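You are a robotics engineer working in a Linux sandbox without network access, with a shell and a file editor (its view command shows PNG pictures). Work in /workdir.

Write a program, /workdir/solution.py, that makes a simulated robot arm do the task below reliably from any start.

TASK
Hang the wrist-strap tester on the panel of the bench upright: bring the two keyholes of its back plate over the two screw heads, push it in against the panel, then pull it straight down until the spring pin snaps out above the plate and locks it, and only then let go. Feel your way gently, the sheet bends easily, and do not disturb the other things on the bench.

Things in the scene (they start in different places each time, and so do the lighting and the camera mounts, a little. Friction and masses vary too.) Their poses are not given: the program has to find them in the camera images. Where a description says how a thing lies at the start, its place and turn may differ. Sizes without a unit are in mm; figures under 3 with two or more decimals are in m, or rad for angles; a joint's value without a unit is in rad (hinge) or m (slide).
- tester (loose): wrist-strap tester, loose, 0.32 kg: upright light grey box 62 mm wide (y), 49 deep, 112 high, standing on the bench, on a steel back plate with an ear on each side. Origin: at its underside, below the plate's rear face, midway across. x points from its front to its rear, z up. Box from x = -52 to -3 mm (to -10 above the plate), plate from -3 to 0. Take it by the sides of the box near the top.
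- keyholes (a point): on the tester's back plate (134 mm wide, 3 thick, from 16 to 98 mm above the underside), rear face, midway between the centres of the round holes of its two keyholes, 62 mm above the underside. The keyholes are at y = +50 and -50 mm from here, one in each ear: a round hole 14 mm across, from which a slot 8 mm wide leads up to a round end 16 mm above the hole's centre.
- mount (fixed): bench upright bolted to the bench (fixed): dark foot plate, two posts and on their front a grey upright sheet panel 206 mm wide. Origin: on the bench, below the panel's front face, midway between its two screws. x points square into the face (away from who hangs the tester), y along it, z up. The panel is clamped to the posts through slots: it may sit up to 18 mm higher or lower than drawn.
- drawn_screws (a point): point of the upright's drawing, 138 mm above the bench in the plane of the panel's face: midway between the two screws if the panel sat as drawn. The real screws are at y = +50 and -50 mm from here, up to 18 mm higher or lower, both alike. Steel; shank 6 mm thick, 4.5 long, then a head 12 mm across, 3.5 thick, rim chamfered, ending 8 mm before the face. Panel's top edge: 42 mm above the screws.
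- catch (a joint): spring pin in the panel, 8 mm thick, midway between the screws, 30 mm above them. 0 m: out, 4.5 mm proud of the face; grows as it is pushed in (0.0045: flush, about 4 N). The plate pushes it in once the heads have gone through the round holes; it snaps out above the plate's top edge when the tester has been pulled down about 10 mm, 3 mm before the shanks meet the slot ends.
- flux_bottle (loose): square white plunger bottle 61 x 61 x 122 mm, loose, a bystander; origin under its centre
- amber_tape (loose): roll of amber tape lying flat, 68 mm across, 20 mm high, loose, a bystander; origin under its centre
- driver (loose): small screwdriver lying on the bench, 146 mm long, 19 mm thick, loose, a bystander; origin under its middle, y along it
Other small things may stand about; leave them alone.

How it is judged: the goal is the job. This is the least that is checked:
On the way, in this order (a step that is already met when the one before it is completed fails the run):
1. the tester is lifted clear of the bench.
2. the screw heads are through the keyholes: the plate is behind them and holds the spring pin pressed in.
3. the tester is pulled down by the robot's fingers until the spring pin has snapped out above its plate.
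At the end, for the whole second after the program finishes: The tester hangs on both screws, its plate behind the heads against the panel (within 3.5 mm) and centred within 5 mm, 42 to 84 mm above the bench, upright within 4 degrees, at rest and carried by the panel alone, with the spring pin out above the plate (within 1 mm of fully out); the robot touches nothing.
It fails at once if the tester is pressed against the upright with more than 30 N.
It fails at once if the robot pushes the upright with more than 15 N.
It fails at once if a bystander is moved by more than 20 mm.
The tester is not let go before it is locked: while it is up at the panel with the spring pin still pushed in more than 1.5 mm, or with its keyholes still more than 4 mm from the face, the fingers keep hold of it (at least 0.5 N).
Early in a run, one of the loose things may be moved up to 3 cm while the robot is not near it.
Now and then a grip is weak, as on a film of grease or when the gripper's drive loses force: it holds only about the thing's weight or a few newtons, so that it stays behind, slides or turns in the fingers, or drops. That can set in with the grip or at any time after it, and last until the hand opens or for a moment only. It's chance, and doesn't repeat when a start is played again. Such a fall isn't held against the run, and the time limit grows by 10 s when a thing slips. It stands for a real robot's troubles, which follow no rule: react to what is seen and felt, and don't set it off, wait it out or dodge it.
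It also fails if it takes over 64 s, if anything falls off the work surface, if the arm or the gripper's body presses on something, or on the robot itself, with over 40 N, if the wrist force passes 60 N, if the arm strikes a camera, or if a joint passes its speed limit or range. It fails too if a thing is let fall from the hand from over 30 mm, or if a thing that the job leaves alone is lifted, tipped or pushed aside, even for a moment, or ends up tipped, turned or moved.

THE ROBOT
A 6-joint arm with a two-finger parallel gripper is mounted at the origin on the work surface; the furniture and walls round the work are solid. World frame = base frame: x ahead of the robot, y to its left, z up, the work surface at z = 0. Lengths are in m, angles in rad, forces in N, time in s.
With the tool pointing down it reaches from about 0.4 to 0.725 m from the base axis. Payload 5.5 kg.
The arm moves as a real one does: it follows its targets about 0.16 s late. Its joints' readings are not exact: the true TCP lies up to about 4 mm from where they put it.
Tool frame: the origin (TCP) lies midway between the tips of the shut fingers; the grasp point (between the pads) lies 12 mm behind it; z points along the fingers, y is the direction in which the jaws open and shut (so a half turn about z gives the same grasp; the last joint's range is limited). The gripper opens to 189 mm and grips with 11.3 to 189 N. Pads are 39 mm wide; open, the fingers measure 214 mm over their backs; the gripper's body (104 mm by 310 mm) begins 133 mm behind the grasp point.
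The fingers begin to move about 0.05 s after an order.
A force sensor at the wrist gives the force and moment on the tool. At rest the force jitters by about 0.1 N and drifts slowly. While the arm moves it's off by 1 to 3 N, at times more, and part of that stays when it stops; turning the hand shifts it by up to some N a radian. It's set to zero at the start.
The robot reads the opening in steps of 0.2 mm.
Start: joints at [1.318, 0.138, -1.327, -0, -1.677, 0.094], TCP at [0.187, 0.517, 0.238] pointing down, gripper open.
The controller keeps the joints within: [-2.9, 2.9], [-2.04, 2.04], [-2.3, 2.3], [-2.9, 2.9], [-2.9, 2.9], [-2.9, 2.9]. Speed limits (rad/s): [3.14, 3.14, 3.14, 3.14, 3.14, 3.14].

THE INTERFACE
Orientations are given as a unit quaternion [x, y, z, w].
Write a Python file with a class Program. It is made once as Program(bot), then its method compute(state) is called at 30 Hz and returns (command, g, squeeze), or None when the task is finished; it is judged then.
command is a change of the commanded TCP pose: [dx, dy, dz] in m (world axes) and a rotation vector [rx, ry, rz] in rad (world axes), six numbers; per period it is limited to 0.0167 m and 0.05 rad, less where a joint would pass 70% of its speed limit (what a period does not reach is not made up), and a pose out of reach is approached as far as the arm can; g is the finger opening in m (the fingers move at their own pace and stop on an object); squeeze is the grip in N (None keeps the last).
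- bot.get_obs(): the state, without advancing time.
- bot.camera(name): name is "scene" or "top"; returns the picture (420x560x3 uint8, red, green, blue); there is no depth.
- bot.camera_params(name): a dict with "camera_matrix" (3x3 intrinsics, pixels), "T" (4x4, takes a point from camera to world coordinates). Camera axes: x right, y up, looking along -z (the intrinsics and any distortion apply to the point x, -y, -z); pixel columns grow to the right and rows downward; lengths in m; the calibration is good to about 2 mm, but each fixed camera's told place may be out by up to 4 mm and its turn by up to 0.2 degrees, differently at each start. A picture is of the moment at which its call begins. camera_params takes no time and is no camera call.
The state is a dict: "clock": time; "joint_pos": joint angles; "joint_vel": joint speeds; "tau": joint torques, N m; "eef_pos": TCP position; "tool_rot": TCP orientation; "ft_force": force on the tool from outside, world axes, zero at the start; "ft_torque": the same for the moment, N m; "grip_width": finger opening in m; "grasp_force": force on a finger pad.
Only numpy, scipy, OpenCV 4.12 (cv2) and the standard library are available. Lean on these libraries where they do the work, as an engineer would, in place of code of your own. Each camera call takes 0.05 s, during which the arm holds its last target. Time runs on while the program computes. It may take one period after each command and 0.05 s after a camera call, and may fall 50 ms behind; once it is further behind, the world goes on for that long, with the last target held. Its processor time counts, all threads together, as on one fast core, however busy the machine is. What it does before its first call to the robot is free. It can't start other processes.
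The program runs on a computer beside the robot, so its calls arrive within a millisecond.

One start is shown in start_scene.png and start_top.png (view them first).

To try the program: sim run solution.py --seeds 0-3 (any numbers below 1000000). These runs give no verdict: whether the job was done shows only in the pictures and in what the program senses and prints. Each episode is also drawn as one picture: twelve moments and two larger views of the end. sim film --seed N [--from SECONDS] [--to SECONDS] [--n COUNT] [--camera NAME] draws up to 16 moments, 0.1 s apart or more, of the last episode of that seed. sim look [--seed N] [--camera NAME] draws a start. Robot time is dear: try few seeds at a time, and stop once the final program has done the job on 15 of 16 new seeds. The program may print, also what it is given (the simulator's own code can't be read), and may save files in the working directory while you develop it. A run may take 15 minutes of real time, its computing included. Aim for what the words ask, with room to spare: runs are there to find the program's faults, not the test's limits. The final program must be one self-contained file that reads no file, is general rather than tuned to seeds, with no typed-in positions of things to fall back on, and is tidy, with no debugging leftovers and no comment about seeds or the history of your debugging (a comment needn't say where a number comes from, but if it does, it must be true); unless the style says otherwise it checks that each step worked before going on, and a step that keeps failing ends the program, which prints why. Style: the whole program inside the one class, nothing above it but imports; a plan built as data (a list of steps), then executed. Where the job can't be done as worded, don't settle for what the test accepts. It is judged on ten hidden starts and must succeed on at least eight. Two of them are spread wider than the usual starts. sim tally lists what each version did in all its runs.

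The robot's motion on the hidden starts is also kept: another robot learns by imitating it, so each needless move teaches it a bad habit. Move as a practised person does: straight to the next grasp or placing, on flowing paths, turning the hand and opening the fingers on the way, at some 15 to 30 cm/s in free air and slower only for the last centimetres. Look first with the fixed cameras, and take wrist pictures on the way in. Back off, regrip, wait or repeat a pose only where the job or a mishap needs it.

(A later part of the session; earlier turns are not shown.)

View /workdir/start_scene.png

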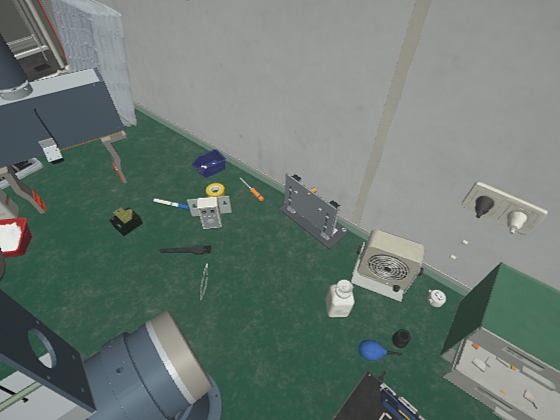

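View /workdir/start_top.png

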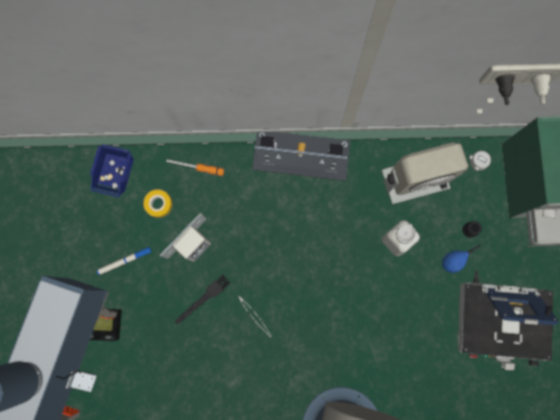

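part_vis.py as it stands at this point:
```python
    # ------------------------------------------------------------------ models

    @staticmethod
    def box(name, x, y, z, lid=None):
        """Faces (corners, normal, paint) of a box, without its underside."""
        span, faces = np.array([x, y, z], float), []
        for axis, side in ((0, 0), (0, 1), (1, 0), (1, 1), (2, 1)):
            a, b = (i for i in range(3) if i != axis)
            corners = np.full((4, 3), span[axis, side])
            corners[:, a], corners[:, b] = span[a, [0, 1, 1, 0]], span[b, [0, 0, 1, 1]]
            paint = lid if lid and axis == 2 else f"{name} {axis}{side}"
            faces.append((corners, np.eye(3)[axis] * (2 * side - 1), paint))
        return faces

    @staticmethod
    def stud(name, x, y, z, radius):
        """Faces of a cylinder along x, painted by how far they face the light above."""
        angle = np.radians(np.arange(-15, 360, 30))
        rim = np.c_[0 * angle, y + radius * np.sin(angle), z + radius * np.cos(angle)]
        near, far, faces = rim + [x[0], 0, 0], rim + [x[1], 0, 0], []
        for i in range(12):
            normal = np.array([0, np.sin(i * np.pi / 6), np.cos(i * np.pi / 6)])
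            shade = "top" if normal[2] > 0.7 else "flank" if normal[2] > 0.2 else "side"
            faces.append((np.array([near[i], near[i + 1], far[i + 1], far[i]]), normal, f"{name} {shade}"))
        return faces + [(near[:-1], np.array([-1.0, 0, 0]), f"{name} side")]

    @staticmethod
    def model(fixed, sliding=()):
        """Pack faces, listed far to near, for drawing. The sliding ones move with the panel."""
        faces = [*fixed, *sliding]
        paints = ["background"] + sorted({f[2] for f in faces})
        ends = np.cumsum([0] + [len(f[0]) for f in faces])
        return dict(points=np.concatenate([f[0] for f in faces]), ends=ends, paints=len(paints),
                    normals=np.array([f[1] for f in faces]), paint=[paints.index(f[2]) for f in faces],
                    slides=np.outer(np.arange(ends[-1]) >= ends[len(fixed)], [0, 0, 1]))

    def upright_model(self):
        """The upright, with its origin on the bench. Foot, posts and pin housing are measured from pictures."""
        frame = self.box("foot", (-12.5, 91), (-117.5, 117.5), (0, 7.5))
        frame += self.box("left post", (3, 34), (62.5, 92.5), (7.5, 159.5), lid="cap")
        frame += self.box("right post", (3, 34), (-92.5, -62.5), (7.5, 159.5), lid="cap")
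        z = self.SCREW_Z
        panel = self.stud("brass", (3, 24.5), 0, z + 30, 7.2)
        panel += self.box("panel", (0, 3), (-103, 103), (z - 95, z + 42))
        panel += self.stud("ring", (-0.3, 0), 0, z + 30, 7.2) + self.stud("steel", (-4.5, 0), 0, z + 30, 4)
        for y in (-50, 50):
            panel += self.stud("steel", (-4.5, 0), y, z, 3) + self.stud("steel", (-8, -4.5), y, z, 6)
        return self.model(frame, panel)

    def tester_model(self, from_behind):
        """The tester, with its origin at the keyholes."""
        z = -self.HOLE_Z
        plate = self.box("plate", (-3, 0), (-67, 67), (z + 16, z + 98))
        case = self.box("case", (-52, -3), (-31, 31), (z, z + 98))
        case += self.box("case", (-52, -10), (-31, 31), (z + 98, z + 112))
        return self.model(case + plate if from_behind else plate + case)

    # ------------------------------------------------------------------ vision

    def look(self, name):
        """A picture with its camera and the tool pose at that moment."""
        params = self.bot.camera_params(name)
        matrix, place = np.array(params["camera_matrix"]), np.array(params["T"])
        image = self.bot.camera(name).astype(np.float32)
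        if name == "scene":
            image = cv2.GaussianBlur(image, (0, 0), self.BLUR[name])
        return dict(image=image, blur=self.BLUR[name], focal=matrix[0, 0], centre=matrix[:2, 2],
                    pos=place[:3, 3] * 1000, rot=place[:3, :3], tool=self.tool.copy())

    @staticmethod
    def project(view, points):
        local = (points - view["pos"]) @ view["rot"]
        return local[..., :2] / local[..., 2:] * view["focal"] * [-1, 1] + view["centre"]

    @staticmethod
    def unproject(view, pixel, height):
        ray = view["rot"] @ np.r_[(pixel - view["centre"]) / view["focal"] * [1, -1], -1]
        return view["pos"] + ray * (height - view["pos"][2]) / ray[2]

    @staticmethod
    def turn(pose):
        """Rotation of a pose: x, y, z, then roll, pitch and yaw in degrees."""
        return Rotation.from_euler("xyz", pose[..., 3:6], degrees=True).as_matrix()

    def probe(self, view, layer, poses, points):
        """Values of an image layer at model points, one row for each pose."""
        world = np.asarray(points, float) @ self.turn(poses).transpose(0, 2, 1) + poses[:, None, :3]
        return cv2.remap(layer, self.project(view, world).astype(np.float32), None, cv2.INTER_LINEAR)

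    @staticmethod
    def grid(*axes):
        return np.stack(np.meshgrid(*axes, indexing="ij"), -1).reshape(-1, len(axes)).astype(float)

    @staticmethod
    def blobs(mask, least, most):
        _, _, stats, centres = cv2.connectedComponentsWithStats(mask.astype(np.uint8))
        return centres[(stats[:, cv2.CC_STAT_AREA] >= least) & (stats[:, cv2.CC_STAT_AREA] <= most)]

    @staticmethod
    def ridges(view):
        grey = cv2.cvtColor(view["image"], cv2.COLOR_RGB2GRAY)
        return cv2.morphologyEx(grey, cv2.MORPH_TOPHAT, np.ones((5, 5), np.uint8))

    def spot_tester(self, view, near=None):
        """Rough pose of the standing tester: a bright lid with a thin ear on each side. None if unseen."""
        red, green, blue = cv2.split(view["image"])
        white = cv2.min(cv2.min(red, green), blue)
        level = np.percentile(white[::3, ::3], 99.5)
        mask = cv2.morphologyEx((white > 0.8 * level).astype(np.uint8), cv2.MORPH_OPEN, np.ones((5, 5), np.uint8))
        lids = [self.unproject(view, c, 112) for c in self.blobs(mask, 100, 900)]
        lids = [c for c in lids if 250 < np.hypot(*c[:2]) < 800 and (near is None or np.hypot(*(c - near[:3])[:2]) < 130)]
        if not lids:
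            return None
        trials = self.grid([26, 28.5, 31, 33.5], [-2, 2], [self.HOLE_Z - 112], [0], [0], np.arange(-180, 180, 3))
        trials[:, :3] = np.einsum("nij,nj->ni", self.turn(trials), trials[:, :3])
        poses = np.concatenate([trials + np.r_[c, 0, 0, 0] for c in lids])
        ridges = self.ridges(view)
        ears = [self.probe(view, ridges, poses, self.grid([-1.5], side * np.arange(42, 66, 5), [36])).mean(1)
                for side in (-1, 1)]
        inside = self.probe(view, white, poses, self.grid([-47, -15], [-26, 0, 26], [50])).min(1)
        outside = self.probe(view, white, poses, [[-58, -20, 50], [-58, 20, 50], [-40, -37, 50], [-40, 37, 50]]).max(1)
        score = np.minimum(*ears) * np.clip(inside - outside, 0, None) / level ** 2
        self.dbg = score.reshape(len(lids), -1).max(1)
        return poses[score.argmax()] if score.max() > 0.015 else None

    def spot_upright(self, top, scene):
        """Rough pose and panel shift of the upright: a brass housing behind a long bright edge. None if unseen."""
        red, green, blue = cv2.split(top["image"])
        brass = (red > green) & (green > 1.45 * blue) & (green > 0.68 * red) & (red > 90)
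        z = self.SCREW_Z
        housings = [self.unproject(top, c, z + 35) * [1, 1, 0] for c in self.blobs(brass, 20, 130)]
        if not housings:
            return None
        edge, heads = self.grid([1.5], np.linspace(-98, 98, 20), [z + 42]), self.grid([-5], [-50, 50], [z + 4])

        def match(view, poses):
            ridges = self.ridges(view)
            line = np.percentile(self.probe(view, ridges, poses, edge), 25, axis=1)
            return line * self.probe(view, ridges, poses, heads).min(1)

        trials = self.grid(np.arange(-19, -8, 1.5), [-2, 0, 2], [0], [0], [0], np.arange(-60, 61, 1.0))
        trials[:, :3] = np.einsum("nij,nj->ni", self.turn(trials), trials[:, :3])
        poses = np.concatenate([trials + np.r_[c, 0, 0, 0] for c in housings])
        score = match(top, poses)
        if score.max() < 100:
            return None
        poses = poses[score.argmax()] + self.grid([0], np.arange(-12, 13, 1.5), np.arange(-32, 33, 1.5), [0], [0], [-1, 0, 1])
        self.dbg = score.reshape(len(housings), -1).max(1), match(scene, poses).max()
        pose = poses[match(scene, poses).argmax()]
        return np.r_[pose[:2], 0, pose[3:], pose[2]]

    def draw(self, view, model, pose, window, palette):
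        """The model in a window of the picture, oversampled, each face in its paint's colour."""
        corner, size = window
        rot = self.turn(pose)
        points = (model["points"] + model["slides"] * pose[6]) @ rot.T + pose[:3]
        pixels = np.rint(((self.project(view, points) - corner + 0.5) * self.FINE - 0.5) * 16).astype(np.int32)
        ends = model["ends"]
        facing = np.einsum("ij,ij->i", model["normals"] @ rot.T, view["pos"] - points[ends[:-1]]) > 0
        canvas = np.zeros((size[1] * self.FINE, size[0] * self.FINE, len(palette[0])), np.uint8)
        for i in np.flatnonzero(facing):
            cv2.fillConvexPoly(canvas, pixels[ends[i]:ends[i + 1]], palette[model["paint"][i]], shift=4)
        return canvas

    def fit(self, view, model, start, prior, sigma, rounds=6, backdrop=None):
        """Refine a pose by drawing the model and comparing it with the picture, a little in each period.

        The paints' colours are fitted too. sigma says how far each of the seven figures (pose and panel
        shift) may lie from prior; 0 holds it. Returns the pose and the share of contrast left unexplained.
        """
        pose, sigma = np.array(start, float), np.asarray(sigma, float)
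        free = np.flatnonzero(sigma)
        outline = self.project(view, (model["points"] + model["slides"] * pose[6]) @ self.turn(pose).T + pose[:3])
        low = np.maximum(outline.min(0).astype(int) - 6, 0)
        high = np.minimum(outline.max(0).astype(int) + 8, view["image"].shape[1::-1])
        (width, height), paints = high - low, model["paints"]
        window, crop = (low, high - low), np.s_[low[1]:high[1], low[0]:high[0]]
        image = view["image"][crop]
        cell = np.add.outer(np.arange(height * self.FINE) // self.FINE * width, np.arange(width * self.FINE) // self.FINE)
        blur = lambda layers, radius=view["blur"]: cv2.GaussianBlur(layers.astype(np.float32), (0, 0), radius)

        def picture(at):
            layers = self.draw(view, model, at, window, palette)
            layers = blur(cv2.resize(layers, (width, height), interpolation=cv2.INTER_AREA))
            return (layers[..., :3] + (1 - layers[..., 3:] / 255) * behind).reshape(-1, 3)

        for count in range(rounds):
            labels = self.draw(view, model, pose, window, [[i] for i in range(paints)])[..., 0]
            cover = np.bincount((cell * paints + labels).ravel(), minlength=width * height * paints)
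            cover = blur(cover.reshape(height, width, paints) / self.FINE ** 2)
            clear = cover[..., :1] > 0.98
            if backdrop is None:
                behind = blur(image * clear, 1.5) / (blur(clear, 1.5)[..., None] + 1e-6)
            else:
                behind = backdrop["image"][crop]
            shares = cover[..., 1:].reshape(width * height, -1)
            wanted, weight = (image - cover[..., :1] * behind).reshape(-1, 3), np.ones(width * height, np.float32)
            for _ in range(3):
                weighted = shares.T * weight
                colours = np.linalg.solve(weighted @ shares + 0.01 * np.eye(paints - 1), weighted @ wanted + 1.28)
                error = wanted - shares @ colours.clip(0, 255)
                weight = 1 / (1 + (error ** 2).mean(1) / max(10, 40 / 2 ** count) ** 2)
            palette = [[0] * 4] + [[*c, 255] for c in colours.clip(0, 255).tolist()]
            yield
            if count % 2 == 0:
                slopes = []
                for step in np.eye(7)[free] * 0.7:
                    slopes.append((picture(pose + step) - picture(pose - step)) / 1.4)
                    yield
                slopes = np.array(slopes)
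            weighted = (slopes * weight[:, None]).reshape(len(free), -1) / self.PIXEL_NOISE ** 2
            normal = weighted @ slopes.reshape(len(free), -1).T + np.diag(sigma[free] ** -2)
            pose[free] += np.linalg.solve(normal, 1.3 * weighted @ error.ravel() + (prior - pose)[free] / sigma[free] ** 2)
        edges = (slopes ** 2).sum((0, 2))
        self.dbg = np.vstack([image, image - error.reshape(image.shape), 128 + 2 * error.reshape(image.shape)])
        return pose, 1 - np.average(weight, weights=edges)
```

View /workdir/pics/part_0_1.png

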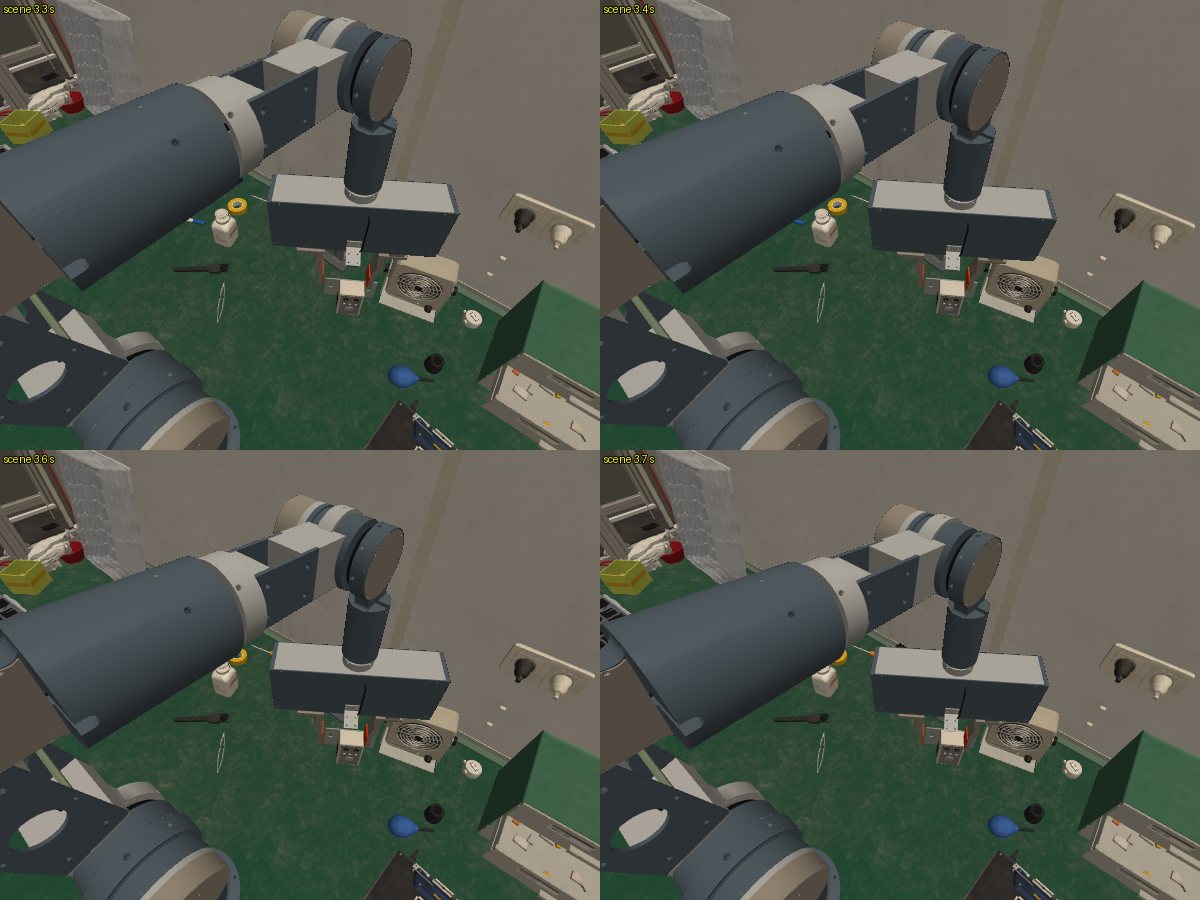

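```bash
cd /workdir; sim film --seed 1 --from 2.0 --to 3.1 --n 12 --camera scene; ls pics
```

```text
picture: /workdir/pics/part_1_1.png
film_20_0.png
film_20_1.png
look_1.png
part_0_1.png
part_1_1.png
```

View /workdir/pics/part_1_1.png

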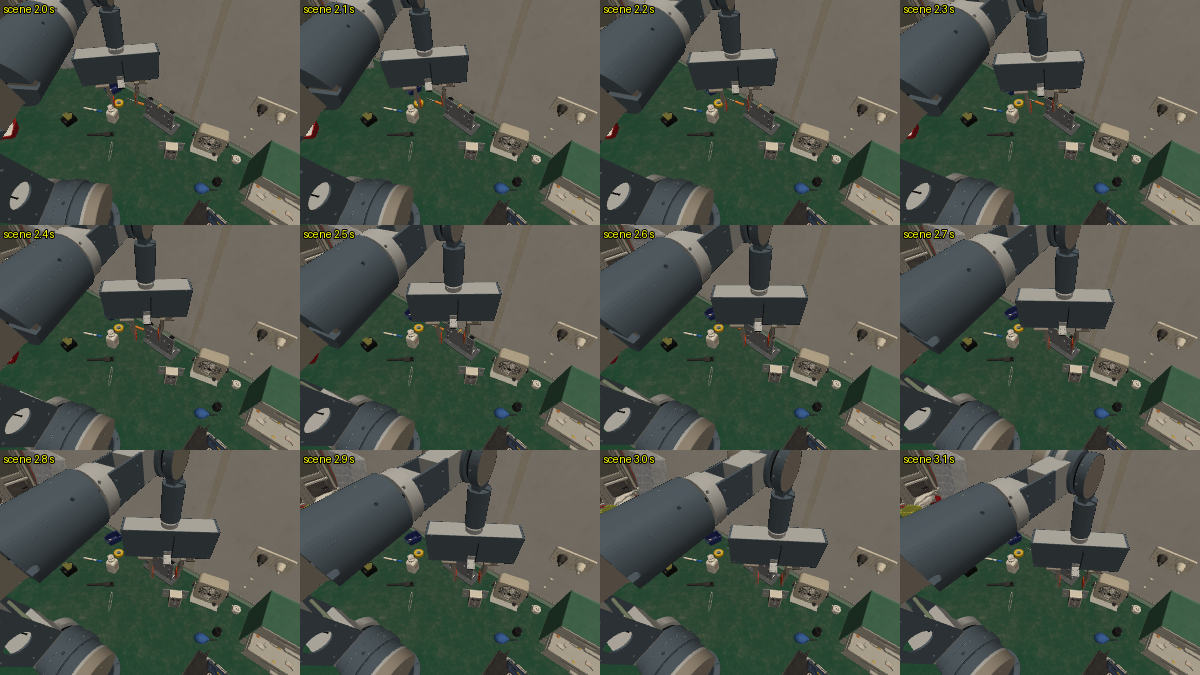

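```bash
cd /workdir; cat > t2.py <<'E'
exec(open('t1.py').read().split('ims=[]')[0])
Y,Z=np.meshgrid(np.arange(75,-75,-1/5),np.arange(125,-10,-1/5));acc={}
for i,d in enumerate(D):
    p.bot=Bot(d);v=p.look('scene');a=np.r_[p.spot_tester(v),0]
    b,e=run(p.fit(v,TM[0],a,a,[20,20,0,0,0,20,0]))
    c=(v['pos']-b[:3])@p.turn(b);ang=np.degrees(np.arctan2(c[1],-c[0]));print(i,ang)
    for x in(-52,-3):
        P=np.stack([x+0*Y,Y,Z-62],-1)@p.turn(b).T+b[:3]
        acc.setdefault((x,int(ang<-28)),[]).append(samp(d['scene'],d['scene_p'],P/1000).astype(float))
im=[np.mean(acc[k],0) for k in sorted(acc)]
cv2.imwrite('z.png',np.clip(np.vstack([np.hstack(im[:2]),np.hstack(im[2:])]),0,255).astype(np.uint8)[...,::-1])
E
python3 t2.py
```

View /workdir/z.png

```text
0 -49.57890005421076
1 8.454034594461874
2 -62.95387309429738
3 -13.830408904882402
4 38.082330192959304
5 -6.596194476200053
6 -38.16377343537502
7 -15.453120914618193
8 -23.888207249791776
9 6.951823446814291
10 17.221311971614945
11 -57.59206488270756
12 -16.71565510790922
13 -16.30043076885638
14 28.678438544802763
15 -69.91193319859288
```

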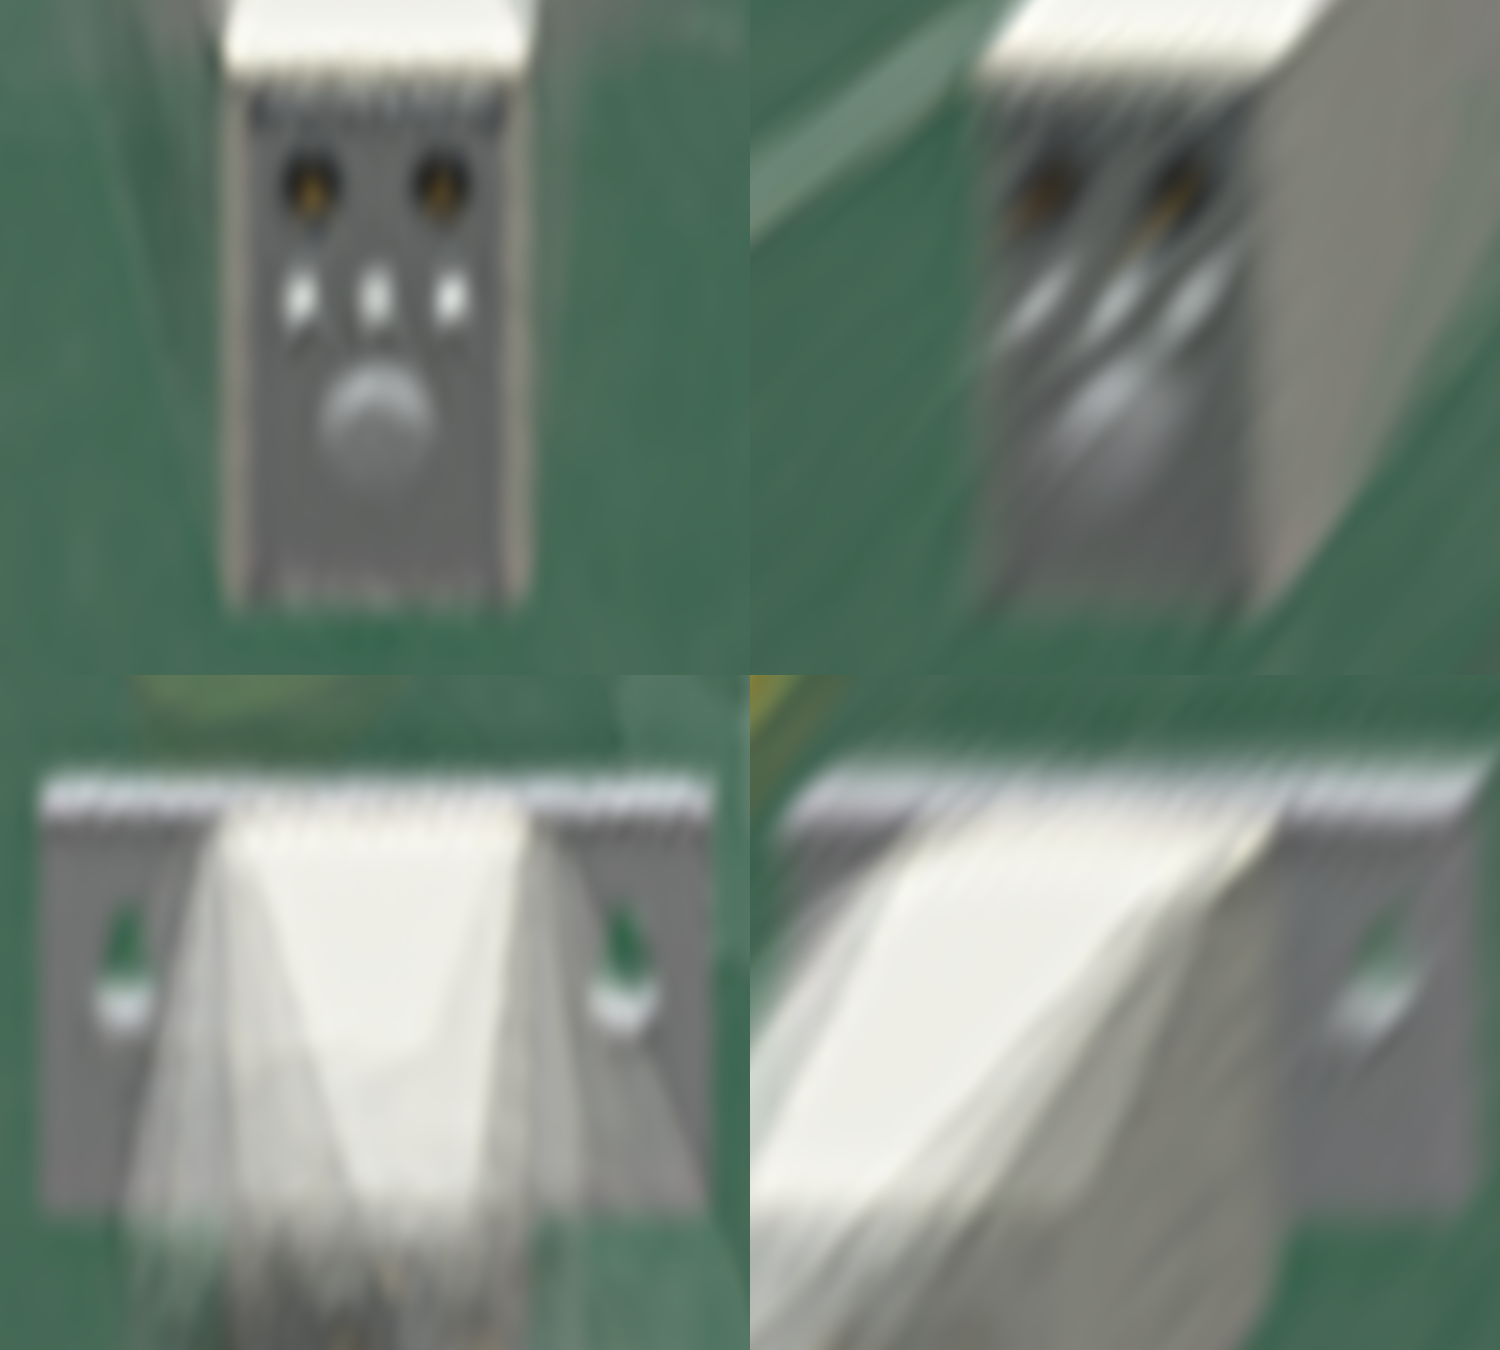

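```bash
cd /workdir; cat > t3.py <<'E'
exec(open('t1.py').read().split('ims=[]')[0])
def tm(g):
    s=p;z=-62
    plate = s.box("plate", (-3, 0), (-67, 67), (z + 16, z + 98))
    for y in(-50,50):
        *wall,mouth=s.stud('hole',(-3,0),y,0,7)
        plate+=[(mouth[0],mouth[1],'background'),(s.box('',(-3,0),(y-4,y+4),(0,14.5))[0][0],mouth[1],'background')]
        plate+=[(c,-n,'plate 21' if n[2]<-.7 else 'hole wall') for c,n,_ in wall if n[2]<.1]
    case = s.box("case", (g['x'], -3), (-g['w'], g['w']), (z, z + 98))
    case += s.box("case", (g['x'], g['xb']), (-g['w'], g['w']), (z + 98, z + g['h']))
    case += s.box('inset',(g['x'],0),(-g['iy'],g['iy']),(z+g['iz0'],z+g['iz1']))[:1]
    case += s.stud('button',(g['x']-g['bx'],g['x']),0,z+g['bz'],g['br'])
    for y in(-1,0,1): case+=s.stud('lamp',(g['x']-g['lx'],g['x']),y*g['ly'],z+g['lz'],g['lr'])
    for y in(-1,1): case+=s.stud('socket',(g['x']-g['sx'],g['x']),y*g['sy'],z+g['sz'],g['sr'])
    return s.model(plate+case)
src2=src.replace('sorted({f[2] for f in faces})','sorted({f[2] for f in faces}-{"background"})');exec(src2);p=P();p.tool=np.zeros(6)
g=dict(x=-52,xb=-10,w=31,h=112,iy=26,iz0=4,iz1=107,bx=3,bz=38,br=11.5,lx=3,ly=15,lz=63,lr=3.5,sx=1.5,sy=13,sz=88,sr=6)
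V=[];Q=[]
for d in D:
    p.bot=Bot(d);v=p.look('scene');V.append(v);Q.append(np.r_[p.spot_tester(v),0])
def cost(g):
    m=tm(g);c=0
    for v,q in zip(V,Q):
        gen=p.fit(v,m,q,q,[1,0,0,0,0,0,0],rounds=1);next(gen);e=gen.gi_frame.f_locals
        c+=(np.log1p((e['error']**2).mean(1)/400)*(e['cover'][...,0].ravel()<.97)).sum()
    return c
for it in range(5):
    m=tm(g);R=[];ims=[]
    for v,q in zip(V,Q):
        R.append(run(p.fit(v,m,q,q,[20,20,0,0,0,20,0],rounds=8)));ims.append(p.dbg)
    Q=[r[0] for r in R];c0=cost(g);print(c0,np.mean([r[1] for r in R]),{k:round(float(x),1) for k,x in g.items()})
    for k in g:
        if k in('h',): continue
        a,b=cost({**g,k:g[k]-.6}),cost({**g,k:g[k]+.6});cur=a+b-2*c0
        g[k]+=np.clip(.6*(a-b)/2/cur if cur>0 else np.sign(a-b),-.8,.8);c0=cost(g)
cv2.imwrite('z.png',np.hstack([cv2.resize(np.clip(i,0,255).astype(np.uint8),(300,900),interpolation=cv2.INTER_CUBIC) for i in ims[:6]])[...,::-1])
E
OPENBLAS_NUM_THREADS=1 python3 t3.py
```

View /workdir/z.png

```text
2150.6221689089953 0.3632472660654961 {'x': -52.0, 'xb': -10.0, 'w': 31.0, 'h': 112.0, 'iy': 26.0, 'iz0': 4.0, 'iz1': 107.0, 'bx': 3.0, 'bz': 38.0, 'br': 11.5, 'lx': 3.0, 'ly': 15.0, 'lz': 63.0, 'lr': 3.5, 'sx': 1.5, 'sy': 13.0, 'sz': 88.0, 'sr': 6.0}
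1798.9047766753868 0.31210262105667463 {'x': -52.2, 'xb': -10.8, 'w': 30.3, 'h': 112.0, 'iy': 25.7, 'iz0': 3.2, 'iz1': 106.2, 'bx': 2.4, 'bz': 38.7, 'br': 11.3, 'lx': 3.2, 'ly': 15.1, 'lz': 63.8, 'lr': 4.3, 'sx': 2.3, 'sy': 13.0, 'sz': 88.8, 'sr': 6.0}
1746.014304470428 0.30249477670184605 {'x': -52.3, 'xb': -11.1, 'w': 30.4, 'h': 112.0, 'iy': 25.5, 'iz0': 2.4, 'iz1': 105.4, 'bx': 2.5, 'bz': 39.5, 'br': 11.0, 'lx': 3.2, 'ly': 15.1, 'lz': 64.6, 'lr': 4.6, 'sx': 1.5, 'sy': 13.0, 'sz': 89.6, 'sr': 6.2}
1713.1460655065123 0.29193020936257363 {'x': -52.4, 'xb': -11.3, 'w': 30.4, 'h': 112.0, 'iy': 25.5, 'iz0': 1.6, 'iz1': 104.6, 'bx': 2.7, 'bz': 39.7, 'br': 10.9, 'lx': 3.6, 'ly': 15.1, 'lz': 64.8, 'lr': 4.5, 'sx': 1.4, 'sy': 13.0, 'sz': 90.4, 'sr': 6.4}
1703.218117606931 0.2919596787791299 {'x': -52.4, 'xb': -11.4, 'w': 30.4, 'h': 112.0, 'iy': 25.5, 'iz0': 0.8, 'iz1': 104.4, 'bx': 2.9, 'bz': 40.0, 'br': 10.8, 'lx': 3.8, 'ly': 15.1, 'lz': 64.9, 'lr': 4.5, 'sx': 1.5, 'sy': 13.0, 'sz': 91.1, 'sr': 6.6}
```

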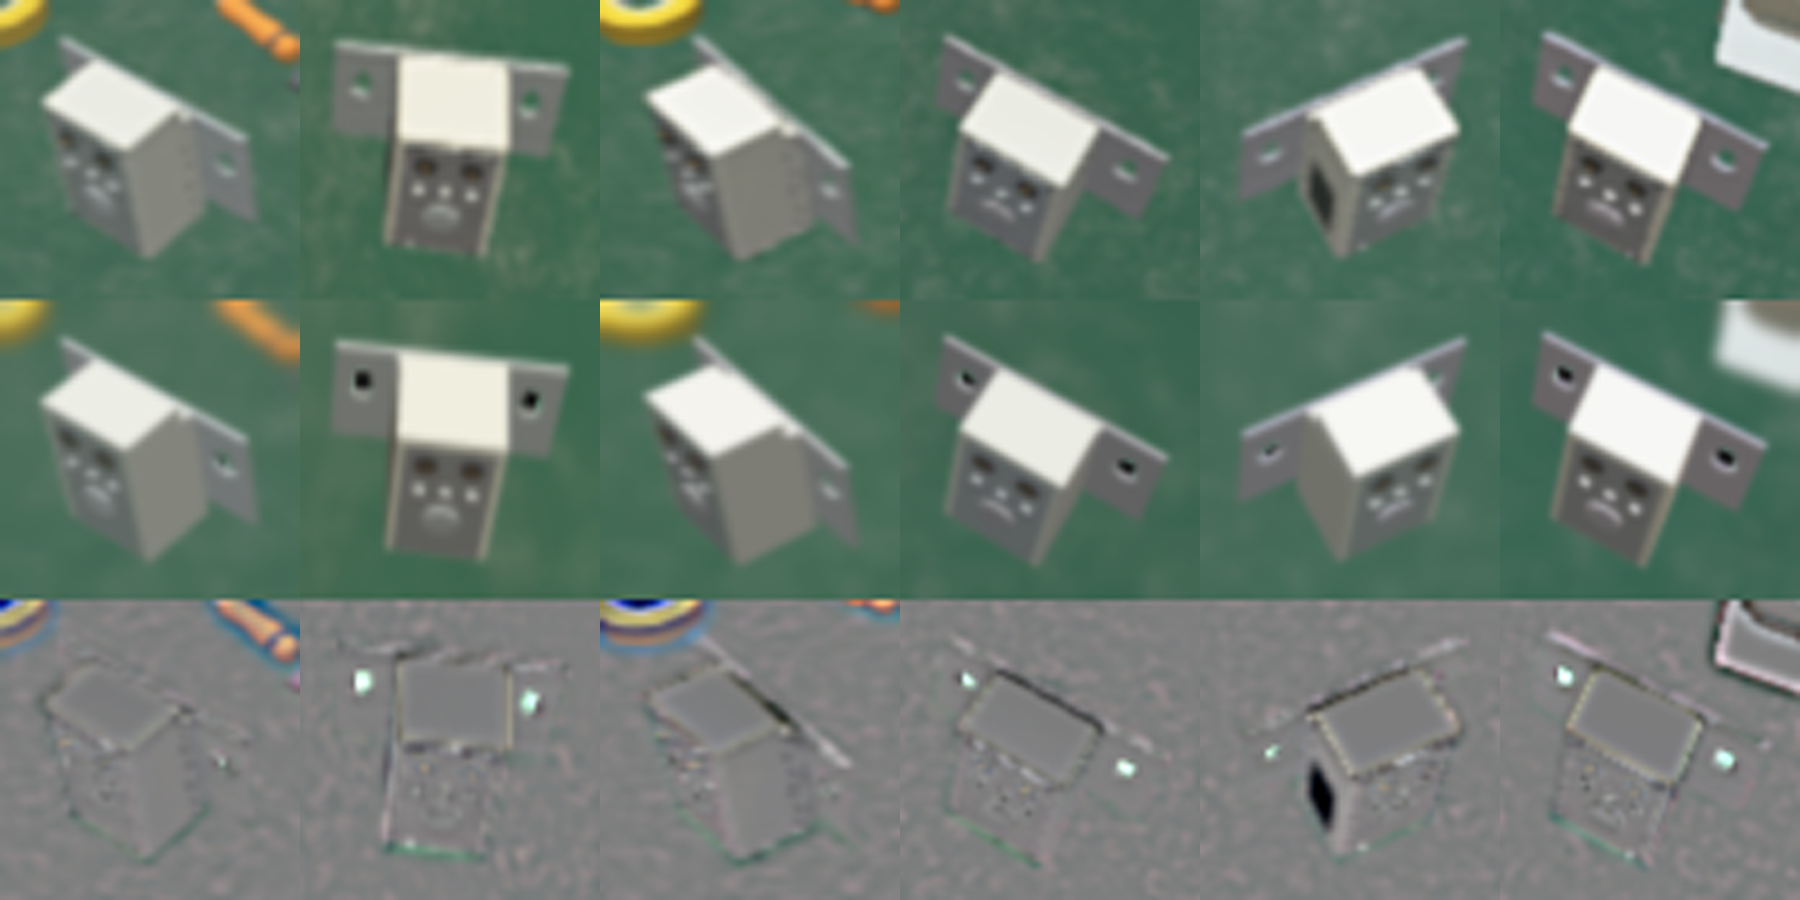

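```bash
cd /workdir; sed -i "s/mouth\[1\],'background')/mouth[1],'keyhole')/g; s/(z, z + 98))/(z+g['z0'], z + 98))/; s/g=dict(x=-52,.*/g=dict(z0=2.5,x=-52,xb=-11,w=30.5,h=112,iy=25.5,iz0=5,iz1=105,bx=2.8,bz=39.5,br=11,lx=3.5,ly=15,lz=64.5,lr=4.5,sx=1.5,sy=13,sz=90,sr=6.5)/" t3.py; OPENBLAS_NUM_THREADS=1 python3 t3.py | tail -2
mkdir -p looks; for s in $(seq 100 147); do f=$(sim look --seed $s --camera top | sed 's/picture: //'); mv $f looks/$s.png; done
python3 - <<'E'
import cv2,glob,numpy as np
I=[cv2.imread(f)[120:320,110:450] for f in sorted(glob.glob('looks/*.png'))]
cv2.imwrite('z.png',np.vstack([np.hstack(I[i:i+6]) for i in range(0,48,6)]))
E
```

View /workdir/z.png

```text
1243.6968826271134 0.24650918157350166 {'z0': 3.7, 'x': -52.4, 'xb': -11.3, 'w': 30.4, 'h': 112.0, 'iy': 25.5, 'iz0': 6.0, 'iz1': 104.6, 'bx': 2.9, 'bz': 40.1, 'br': 10.8, 'lx': 3.7, 'ly': 15.1, 'lz': 65.0, 'lr': 4.4, 'sx': 1.7, 'sy': 13.0, 'sz': 91.6, 'sr': 6.6}
1244.9030993993003 0.24697701003469558 {'z0': 4.0, 'x': -52.4, 'xb': -11.4, 'w': 30.4, 'h': 112.0, 'iy': 25.5, 'iz0': 6.1, 'iz1': 104.6, 'bx': 3.0, 'bz': 40.2, 'br': 10.7, 'lx': 3.8, 'ly': 15.1, 'lz': 65.1, 'lr': 4.3, 'sx': 1.9, 'sy': 13.0, 'sz': 91.6, 'sr': 6.5}
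```

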